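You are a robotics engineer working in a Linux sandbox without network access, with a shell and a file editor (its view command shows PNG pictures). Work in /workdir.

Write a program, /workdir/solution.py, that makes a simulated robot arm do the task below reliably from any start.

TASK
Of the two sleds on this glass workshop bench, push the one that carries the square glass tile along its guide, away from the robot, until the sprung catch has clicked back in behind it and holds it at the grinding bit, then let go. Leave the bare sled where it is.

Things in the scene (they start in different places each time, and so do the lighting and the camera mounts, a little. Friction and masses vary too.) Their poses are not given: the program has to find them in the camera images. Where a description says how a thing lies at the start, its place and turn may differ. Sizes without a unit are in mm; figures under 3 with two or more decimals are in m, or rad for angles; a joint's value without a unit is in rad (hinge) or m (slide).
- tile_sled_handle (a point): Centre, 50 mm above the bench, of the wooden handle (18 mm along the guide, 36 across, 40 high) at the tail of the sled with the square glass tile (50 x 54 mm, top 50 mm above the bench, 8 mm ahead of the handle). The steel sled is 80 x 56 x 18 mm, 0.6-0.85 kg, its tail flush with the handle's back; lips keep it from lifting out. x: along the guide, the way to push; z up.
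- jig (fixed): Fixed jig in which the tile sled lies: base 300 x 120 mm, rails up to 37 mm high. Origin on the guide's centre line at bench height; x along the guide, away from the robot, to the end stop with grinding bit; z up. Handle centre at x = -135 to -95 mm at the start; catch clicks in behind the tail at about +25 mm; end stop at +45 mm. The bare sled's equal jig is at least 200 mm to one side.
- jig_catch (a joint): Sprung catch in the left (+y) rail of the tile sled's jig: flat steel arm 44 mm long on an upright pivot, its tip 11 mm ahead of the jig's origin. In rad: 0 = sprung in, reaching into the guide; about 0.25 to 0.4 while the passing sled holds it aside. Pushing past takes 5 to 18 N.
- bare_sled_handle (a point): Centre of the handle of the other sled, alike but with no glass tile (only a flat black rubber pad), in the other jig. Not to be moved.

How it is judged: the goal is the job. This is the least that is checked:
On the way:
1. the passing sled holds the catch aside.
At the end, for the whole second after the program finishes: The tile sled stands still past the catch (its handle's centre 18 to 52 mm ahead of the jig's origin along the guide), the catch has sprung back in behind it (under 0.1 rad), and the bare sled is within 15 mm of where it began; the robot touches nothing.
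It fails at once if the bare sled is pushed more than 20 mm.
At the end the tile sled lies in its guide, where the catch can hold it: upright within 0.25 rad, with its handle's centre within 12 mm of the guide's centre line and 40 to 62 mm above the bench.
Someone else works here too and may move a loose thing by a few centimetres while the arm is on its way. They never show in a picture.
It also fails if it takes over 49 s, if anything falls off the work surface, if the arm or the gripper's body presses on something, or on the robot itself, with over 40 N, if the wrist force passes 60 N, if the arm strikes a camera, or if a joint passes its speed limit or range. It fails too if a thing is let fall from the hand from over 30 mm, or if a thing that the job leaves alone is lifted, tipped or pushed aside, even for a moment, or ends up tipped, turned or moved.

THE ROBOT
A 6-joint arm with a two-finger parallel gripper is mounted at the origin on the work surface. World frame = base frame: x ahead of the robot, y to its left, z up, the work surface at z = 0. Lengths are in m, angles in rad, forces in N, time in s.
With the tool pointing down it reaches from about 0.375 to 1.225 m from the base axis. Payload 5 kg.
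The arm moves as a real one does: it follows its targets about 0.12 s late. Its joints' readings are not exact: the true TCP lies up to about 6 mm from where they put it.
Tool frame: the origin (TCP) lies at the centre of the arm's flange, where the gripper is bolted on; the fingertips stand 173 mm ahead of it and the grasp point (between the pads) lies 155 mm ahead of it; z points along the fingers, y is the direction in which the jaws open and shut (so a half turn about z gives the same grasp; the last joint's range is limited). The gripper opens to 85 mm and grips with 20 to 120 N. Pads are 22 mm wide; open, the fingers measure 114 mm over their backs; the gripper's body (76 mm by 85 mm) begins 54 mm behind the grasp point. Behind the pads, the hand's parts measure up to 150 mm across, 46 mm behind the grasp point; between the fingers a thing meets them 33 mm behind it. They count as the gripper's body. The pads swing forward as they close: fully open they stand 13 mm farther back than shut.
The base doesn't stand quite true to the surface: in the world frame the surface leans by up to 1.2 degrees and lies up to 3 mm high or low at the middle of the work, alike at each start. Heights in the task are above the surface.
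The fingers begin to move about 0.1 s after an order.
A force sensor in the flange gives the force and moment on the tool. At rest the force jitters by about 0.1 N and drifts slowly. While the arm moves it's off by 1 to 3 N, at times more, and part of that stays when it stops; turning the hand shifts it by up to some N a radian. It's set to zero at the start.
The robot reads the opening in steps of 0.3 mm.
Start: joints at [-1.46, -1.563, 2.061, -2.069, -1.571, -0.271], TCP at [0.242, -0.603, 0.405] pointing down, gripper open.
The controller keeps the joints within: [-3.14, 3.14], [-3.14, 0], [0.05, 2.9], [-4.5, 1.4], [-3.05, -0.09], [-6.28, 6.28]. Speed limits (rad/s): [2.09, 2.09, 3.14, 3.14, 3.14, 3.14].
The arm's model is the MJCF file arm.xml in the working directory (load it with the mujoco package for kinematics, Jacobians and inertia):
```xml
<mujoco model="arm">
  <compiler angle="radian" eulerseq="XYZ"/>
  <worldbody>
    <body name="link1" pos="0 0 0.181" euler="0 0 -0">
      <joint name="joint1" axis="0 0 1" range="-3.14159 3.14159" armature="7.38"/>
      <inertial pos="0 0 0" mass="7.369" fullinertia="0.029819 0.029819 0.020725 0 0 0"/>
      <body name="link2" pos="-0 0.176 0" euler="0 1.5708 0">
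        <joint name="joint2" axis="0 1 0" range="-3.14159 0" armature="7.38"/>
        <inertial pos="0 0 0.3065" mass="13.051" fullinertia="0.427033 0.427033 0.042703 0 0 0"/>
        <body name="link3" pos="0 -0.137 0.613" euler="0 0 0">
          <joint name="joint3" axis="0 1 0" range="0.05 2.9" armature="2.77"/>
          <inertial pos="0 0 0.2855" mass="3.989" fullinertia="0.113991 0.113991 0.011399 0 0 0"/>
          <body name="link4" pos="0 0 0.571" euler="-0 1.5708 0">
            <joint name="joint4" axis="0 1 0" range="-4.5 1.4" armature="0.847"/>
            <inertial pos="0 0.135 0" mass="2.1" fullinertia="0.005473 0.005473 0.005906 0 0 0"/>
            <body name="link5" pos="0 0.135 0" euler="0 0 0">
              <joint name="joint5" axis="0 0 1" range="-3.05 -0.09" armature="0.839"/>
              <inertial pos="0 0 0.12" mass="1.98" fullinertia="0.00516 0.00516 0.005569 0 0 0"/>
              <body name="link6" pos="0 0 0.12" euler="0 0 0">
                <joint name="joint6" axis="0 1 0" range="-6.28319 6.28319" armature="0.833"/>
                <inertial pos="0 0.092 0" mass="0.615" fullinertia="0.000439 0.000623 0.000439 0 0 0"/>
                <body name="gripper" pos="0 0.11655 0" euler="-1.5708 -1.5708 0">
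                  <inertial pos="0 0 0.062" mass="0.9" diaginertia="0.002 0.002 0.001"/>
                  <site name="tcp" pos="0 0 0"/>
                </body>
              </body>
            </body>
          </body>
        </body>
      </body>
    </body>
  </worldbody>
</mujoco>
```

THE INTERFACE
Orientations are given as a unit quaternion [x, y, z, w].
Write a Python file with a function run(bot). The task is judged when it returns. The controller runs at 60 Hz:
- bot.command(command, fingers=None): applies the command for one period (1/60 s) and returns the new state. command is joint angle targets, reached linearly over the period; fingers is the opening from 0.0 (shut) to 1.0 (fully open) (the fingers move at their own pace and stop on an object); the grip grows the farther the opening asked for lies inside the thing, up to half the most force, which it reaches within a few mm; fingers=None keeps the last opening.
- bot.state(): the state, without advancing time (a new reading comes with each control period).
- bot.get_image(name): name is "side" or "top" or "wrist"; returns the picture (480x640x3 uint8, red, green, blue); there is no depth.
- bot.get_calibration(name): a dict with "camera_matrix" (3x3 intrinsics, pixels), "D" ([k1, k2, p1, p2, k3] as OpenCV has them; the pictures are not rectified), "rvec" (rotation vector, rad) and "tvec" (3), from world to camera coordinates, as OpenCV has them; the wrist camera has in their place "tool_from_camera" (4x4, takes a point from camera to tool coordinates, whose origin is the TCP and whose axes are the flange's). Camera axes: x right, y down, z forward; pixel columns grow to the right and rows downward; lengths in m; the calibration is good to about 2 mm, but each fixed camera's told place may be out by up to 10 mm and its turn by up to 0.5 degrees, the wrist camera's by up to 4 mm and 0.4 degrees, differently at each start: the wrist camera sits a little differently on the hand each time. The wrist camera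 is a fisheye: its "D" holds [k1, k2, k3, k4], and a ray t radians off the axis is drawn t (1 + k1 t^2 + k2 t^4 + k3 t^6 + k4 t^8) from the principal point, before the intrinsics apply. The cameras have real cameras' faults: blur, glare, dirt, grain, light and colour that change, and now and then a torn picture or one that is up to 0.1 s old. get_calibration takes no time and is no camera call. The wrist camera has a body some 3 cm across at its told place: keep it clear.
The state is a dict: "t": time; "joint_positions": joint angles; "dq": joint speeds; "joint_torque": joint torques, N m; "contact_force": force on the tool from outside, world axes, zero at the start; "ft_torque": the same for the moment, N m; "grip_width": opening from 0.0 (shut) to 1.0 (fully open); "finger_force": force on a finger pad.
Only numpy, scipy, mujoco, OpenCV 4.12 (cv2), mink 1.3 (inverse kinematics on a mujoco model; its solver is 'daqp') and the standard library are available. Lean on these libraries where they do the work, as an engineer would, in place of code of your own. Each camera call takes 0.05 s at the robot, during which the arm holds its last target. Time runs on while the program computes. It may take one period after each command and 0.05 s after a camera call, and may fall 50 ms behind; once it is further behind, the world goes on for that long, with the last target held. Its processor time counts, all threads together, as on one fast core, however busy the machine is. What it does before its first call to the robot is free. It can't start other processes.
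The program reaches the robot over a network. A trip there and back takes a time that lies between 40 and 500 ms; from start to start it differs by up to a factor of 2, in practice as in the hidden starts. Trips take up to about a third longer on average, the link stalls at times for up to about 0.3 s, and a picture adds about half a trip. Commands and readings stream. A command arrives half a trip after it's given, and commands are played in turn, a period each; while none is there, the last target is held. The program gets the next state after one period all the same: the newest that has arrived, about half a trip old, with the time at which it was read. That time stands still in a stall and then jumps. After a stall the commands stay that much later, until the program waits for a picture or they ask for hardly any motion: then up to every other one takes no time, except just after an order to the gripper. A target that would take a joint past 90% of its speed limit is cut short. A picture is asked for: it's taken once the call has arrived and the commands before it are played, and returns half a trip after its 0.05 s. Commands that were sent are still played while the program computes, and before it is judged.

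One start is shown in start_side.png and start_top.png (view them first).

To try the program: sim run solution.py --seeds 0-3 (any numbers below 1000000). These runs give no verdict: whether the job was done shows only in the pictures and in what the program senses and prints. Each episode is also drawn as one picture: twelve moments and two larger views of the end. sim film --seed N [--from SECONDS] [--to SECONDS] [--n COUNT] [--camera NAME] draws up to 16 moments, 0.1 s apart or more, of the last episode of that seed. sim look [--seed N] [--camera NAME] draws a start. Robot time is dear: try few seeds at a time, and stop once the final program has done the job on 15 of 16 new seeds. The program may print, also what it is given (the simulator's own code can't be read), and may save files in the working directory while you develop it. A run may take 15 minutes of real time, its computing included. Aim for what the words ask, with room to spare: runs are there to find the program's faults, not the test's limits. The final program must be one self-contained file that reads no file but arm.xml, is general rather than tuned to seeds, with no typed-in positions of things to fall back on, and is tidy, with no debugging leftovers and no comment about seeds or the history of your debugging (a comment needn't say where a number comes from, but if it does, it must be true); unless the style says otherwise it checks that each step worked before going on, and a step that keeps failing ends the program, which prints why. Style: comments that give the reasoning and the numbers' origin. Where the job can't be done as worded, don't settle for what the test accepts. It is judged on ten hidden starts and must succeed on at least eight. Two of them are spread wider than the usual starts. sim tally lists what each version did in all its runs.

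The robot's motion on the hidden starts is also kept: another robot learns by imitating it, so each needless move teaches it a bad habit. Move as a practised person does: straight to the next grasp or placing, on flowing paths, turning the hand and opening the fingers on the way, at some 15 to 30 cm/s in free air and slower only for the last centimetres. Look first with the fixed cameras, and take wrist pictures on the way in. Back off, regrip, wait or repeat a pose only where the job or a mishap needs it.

View /workdir/start_side.png

View /workdir/start_top.png

```bash
cd /workdir; ls -la; sim --help; sim run --help; sim look --help; sim film --help; nproc
```

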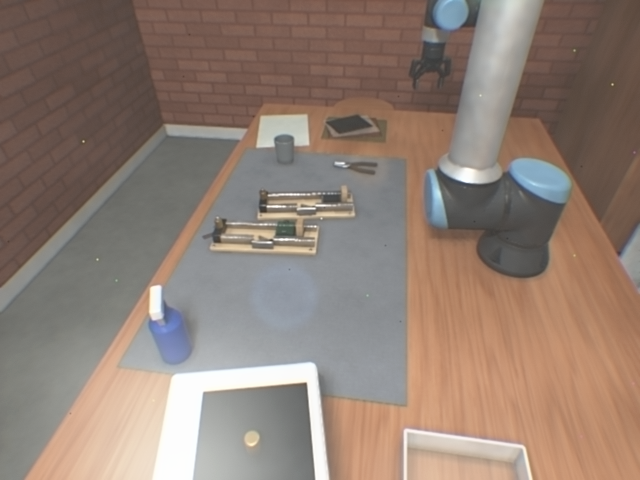

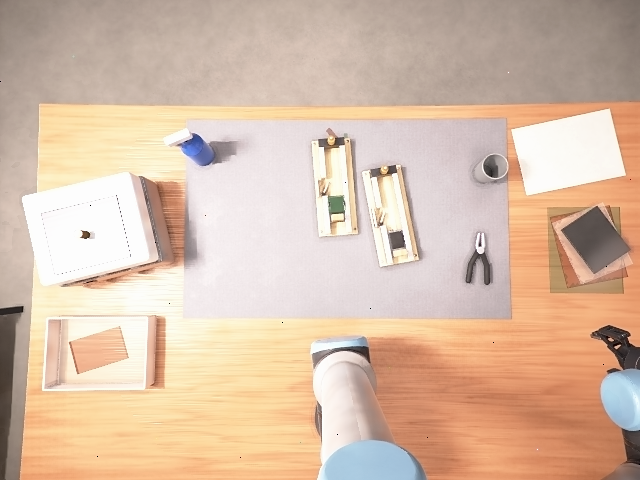

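```text
total 640
drwxr-xr-x  3 agent agent   4096 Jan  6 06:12 .
drwxr-xr-x 23 root  root    4096 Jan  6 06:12 ..
-rw-r--r--  1 agent agent   1911 Jan  1  1970 arm.xml
drwxr-xr-x  2 agent agent   4096 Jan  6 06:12 pics
-rw-r--r--  1 agent agent 312495 Jan  1  1970 start_side.png
-rw-r--r--  1 agent agent 322142 Jan  1  1970 start_top.png
usage: sim [-h] {run,look,film,tally} ...

positional arguments:
  {run,look,film,tally}

options:
  -h, --help            show this help message and exit
usage: sim run [-h] [--seeds SEEDS] [--film] program

positional arguments:
  program

options:
  -h, --help     show this help message and exit
  --seeds SEEDS
  --film
usage: sim look [-h] [--seed SEED] [--camera CAMERA]

options:
  -h, --help       show this help message and exit
  --seed SEED
  --camera CAMERA
usage: sim film [-h] [--seed SEED] [--from START] [--to STOP] [--n N]
                [--camera CAMERA]

options:
  -h, --help       show this help message and exit
  --seed SEED
  --from START
  --to STOP
  --n N
  --camera CAMERA
4
```

```bash
cd /workdir; for s in 0 1 2 3 4 5; do sim look --seed $s; done; sim look --seed 0 --camera wrist; ls -la pics; python3 -c "import cv2,scipy,matplotlib,PIL"
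```

```bash
cd /workdir; mkdir -p dev; python3 -c "
import cv2
a=cv2.imread('start_top.png')[110:290,280:450];b=cv2.imread('start_side.png')[170:270,190:370]
cv2.imwrite('dev/a.png',cv2.resize(a,None,fx=6,fy=6,interpolation=cv2.INTER_CUBIC))
cv2.imwrite('dev/b.png',cv2.resize(b,None,fx=6,fy=6,interpolation=cv2.INTER_CUBIC))"
```

View /workdir/dev/a.png

View /workdir/dev/b.png

```text
picture: /workdir/pics/look_1.png
picture: /workdir/pics/look_2.png
picture: /workdir/pics/look_3.png
picture: /workdir/pics/look_4.png
picture: /workdir/pics/look_5.png
picture: /workdir/pics/look_6.png
picture: /workdir/pics/look_7.png
total 2536
drwxr-xr-x 2 agent agent   4096 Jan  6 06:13 .
drwxr-xr-x 3 agent agent   4096 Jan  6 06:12 ..
-rw-r--r-- 1 agent agent 337219 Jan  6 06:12 look_1.png
-rw-r--r-- 1 agent agent 340314 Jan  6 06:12 look_2.png
-rw-r--r-- 1 agent agent 329204 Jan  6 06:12 look_3.png
-rw-r--r-- 1 agent agent 338470 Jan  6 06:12 look_4.png
-rw-r--r-- 1 agent agent 396261 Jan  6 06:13 look_5.png
-rw-r--r-- 1 agent agent 365429 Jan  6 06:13 look_6.png
-rw-r--r-- 1 agent agent 463099 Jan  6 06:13 look_7.png
Traceback (most recent call last):
  File "<string>", line 1, in <module>
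    import cv2,scipy,matplotlib,PIL
ModuleNotFoundError: No module named 'matplotlib'
```

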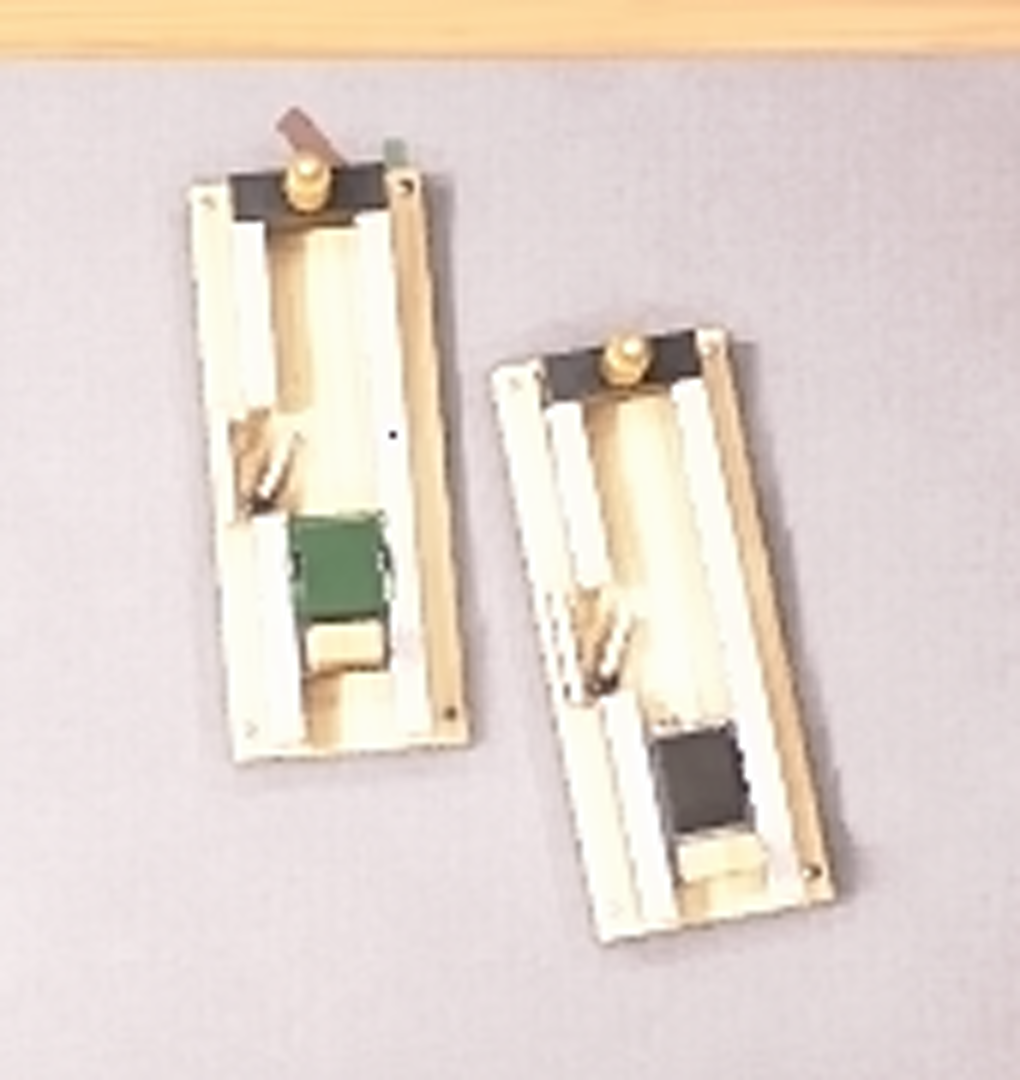

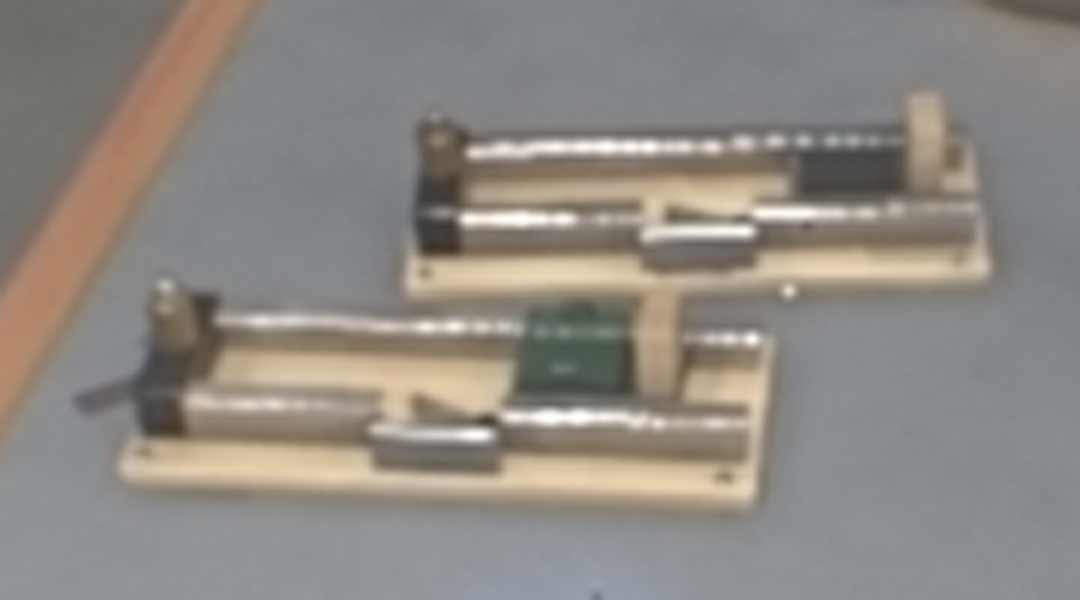

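```bash
cd /workdir; python3 -c "
import cv2,numpy as np
im=[cv2.imread(f'pics/look_{i}.png') for i in range(1,8)]
print([i.shape for i in im])
cv2.imwrite('dev/a.png',np.vstack([np.hstack(im[0:3]),np.hstack(im[3:6])]))"
```

View /workdir/dev/a.png

View /workdir/pics/look_7.png

```text
[(480, 640, 3), (480, 640, 3), (480, 640, 3), (480, 640, 3), (480, 640, 3), (480, 640, 3), (480, 640, 3)]
```

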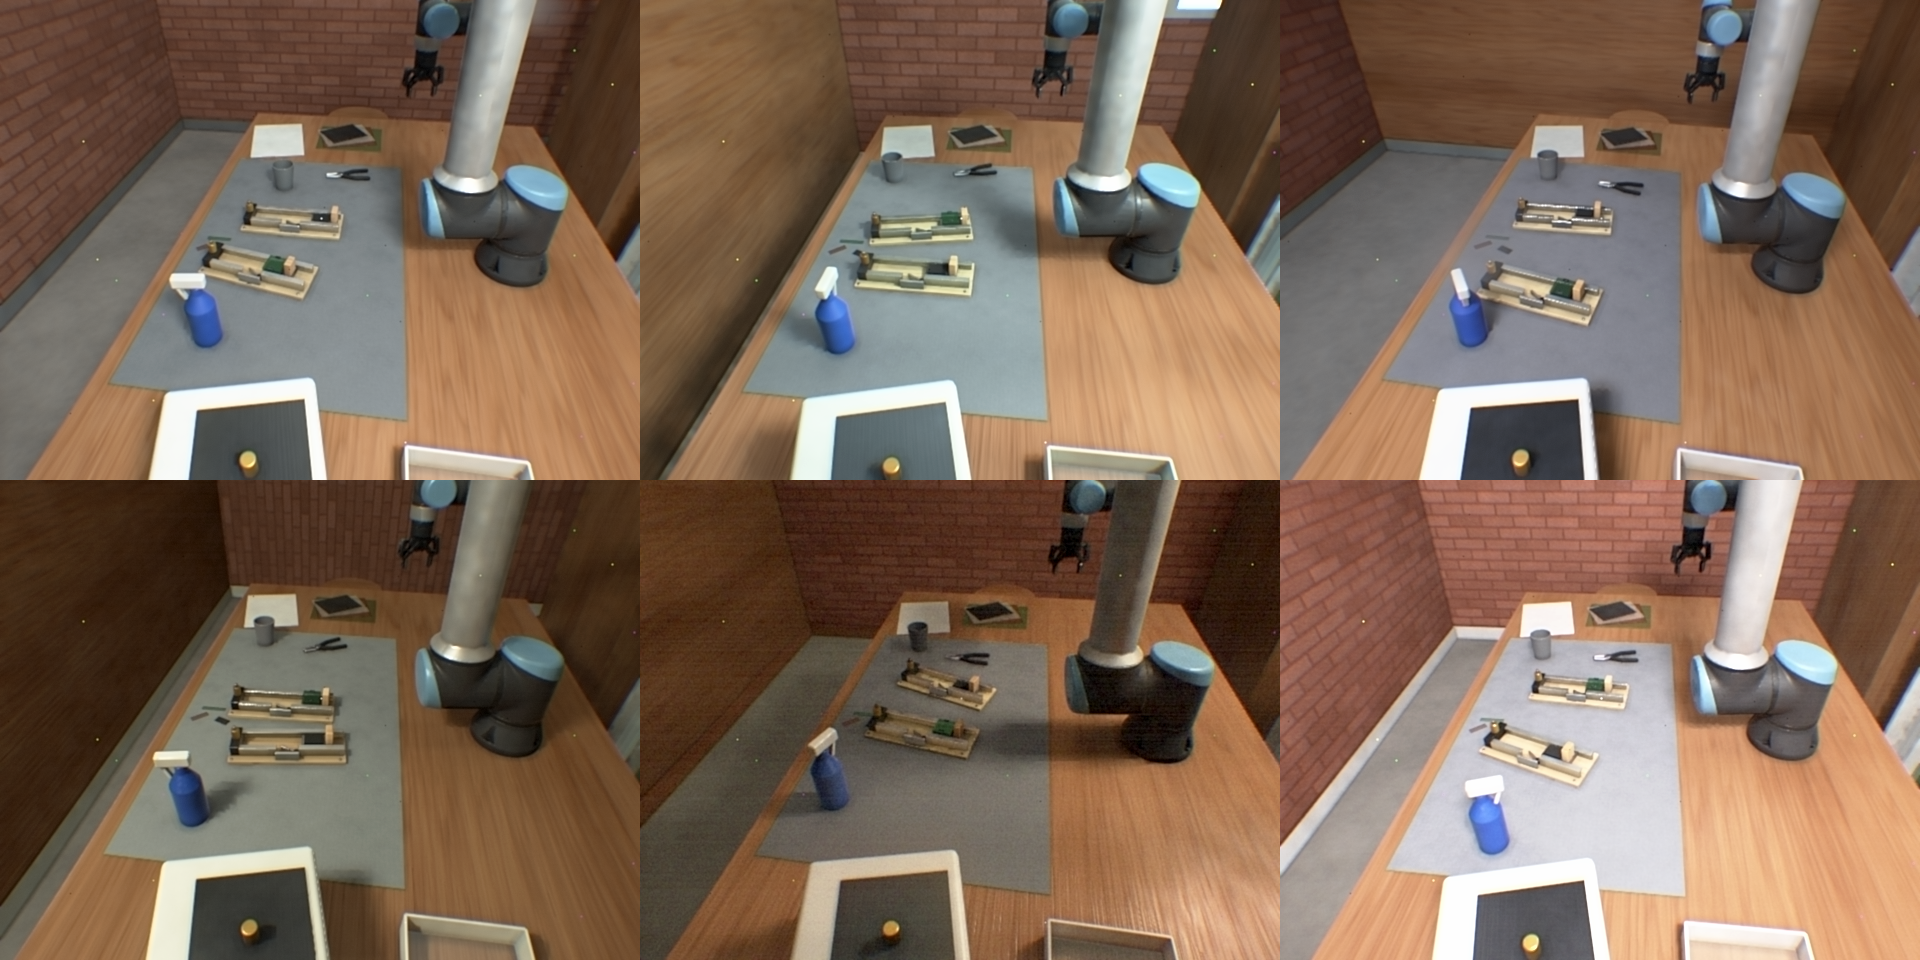

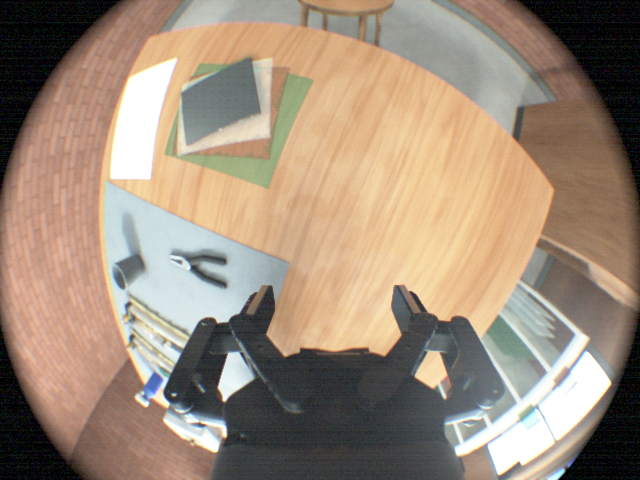

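```bash
cd /workdir; mkdir -p data; cat > dev/grab.py <<'E'
import numpy as np, pickle, os, time
def run(bot):
    d={'state':bot.state()}
    for n in ('top','side','wrist'):
        d[n+'_cal']=bot.get_calibration(n)
    for n in ('top','side','top','side'):
        d.setdefault(n,[]).append(bot.get_image(n)); print(n,bot.state()['t'])
    k=len([f for f in os.listdir('data') if f.startswith('g')])
    pickle.dump(d,open(f'data/g{k:02d}.pkl','wb'))
    if k<2: print({a:b for a,b in d.items() if a not in('top','side')})
E
sim run dev/grab.py --seeds 0-1; ls data; sim tally
```

```text
seed 0: ran (2.51 s)
  peaks (forces smoothed over 0.04 s; joint_speed as a share of its limit): {'wrist_N': 0.06, 'joint_speed': 0.0}
  printed:
    top 0.2083
    side 0.55
    top 0.825
    side 1.1333
    {'state': {'t': 0.0, 'joint_positions': array([-1.46000273, -1.56330133,  2.0612052 , -2.06879896, -1.5707995 ,
           -0.27100718]), 'dq': array([ 0.00165003, -0.00104984, -0.00363427, -0.00141857, -0.00378103,
            0.0001398 ]), 'joint_torque': array([ 2.31881245e-01, -4.28373926e+01, -4.11228774e+01, -4.08456819e+00,
           -3.45451714e-03,  1.37656911e-03]), 'contact_force': array([0., 0., 0.]), 'ft_torque': array([-6.82960168e-05, -9.60946776e-04,  5.81286698e-04]), 'finger_force': 0.0, 'grip_width': 1.0007728337236534}, 'top_cal': {'camera_matrix': array([[393.3,   0. , 324.5],
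           [  0. , 393.3, 246.6],
           [  0. ,   0. ,   1. ]]), 'D': array([0.0516, 0.    , 0.    , 0.    , 0.    ]), 'rvec': array([ 2.19569453, -2.17691342,  0.0935877 ]), 'tvec': array([0.04153414, 0.52517326, 1.18043152])}, 'side_cal': {'camera_matrix': array([[427.70666667,   0.        , 319.5       ],
           [  0.        , 427.70666667, 239.5       ],
           [  0.        ,   0.        ,   1.        ]]), 'D': array([-0.05,  0.06,  0.  ,  0.  ,  0.  ]), 'rvec': array([ 0.18790844, -2.76574323,  1.33892648]), 'tvec': array([0.52246025, 0.06011694, 1.17346423])}, 'wrist_cal': {'camera_matrix': array([[213.9 ,   0.  , 331.92],
           [  0.  , 214.26, 242.73],
           [  0.  ,   0.  ,   1.  ]]), 'D': array([-0.01834, -0.00674,  0.00143, -0.0001 ]), 'tool_from_camera': array([[ 7.23105412e-04, -9.50699871e-01, -3.10111645e-01,
             7.98883906e-02],
           [ 9.99999713e-01,  7.57712505e-04,  8.86140058e-06,
             4.71936017e-04],
           [ 2.26550939e-04, -3.10111563e-01,  9.50700146e-01,
             3.08132617e-02],
           [ 0.00000000e+00,  0.00000000e+00,  0.00000000e+00,
             1.00000000e+00]])}}
seed 1: ran (2.71 s)
  peaks (forces smoothed over 0.04 s; joint_speed as a share of its limit): {'wrist_N': 0.06, 'joint_speed': 0.0}
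  printed:
    top 0.2333
    side 0.5917
    top 0.95
    side 1.3083
    {'state': {'t': 0.0, 'joint_positions': array([-1.45999935, -1.56329823,  2.06120049, -2.06880233, -1.57079854,
           -0.27099825]), 'dq': array([-0.0007814 ,  0.00066415, -0.00311568, -0.00010156,  0.0029849 ,
            0.00320772]), 'joint_torque': array([ 2.32642955e-01, -4.28419986e+01, -4.11211389e+01, -4.08404655e+00,
            4.26990205e-04,  3.24255159e-03]), 'contact_force': array([0., 0., 0.]), 'ft_torque': array([0.01113792, 0.00742485, 0.00419689]), 'finger_force': 0.0, 'grip_width': 1.0007728337236534}, 'top_cal': {'camera_matrix': array([[393.3,   0. , 324.5],
           [  0. , 393.3, 246.6],
           [  0. ,   0. ,   1. ]]), 'D': array([0.0516, 0.    , 0.    , 0.    , 0.    ]), 'rvec': array([ 2.21294663, -2.1785429 ,  0.12301971]), 'tvec': array([0.03278369, 0.5220213 , 1.15915488])}, 'side_cal': {'camera_matrix': array([[427.70666667,   0.        , 319.5       ],
           [  0.        , 427.70666667, 239.5       ],
           [  0.        ,   0.        ,   1.        ]]), 'D': array([-0.05,  0.06,  0.  ,  0.  ,  0.  ]), 'rvec': array([ 0.13814595, -2.77608393,  1.35905901]), 'tvec': array([0.50624461, 0.05928397, 1.1814723 ])}, 'wrist_cal': {'camera_matrix': array([[213.9 ,   0.  , 331.92],
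           [  0.  , 214.26, 242.73],
           [  0.  ,   0.  ,   1.  ]]), 'D': array([-0.01834, -0.00674,  0.00143, -0.0001 ]), 'tool_from_camera': array([[ 7.23105412e-04, -9.50699871e-01, -3.10111645e-01,
             7.98884735e-02],
           [ 9.99999713e-01,  7.57712505e-04,  8.86140058e-06,
             4.72001556e-04],
           [ 2.26550939e-04, -3.10111563e-01,  9.50700146e-01,
             3.08118695e-02],
           [ 0.00000000e+00,  0.00000000e+00,  0.00000000e+00,
             1.00000000e+00]])}}
2 run
g00.pkl
g01.pkl
version 1, dev/grab.py: 2 runs, on seeds 0-1; peak wrist force 0 N, highest fall 0 mm, largest shift of a thing to be left alone 0 mm
The program as it stands hasn't run.
```

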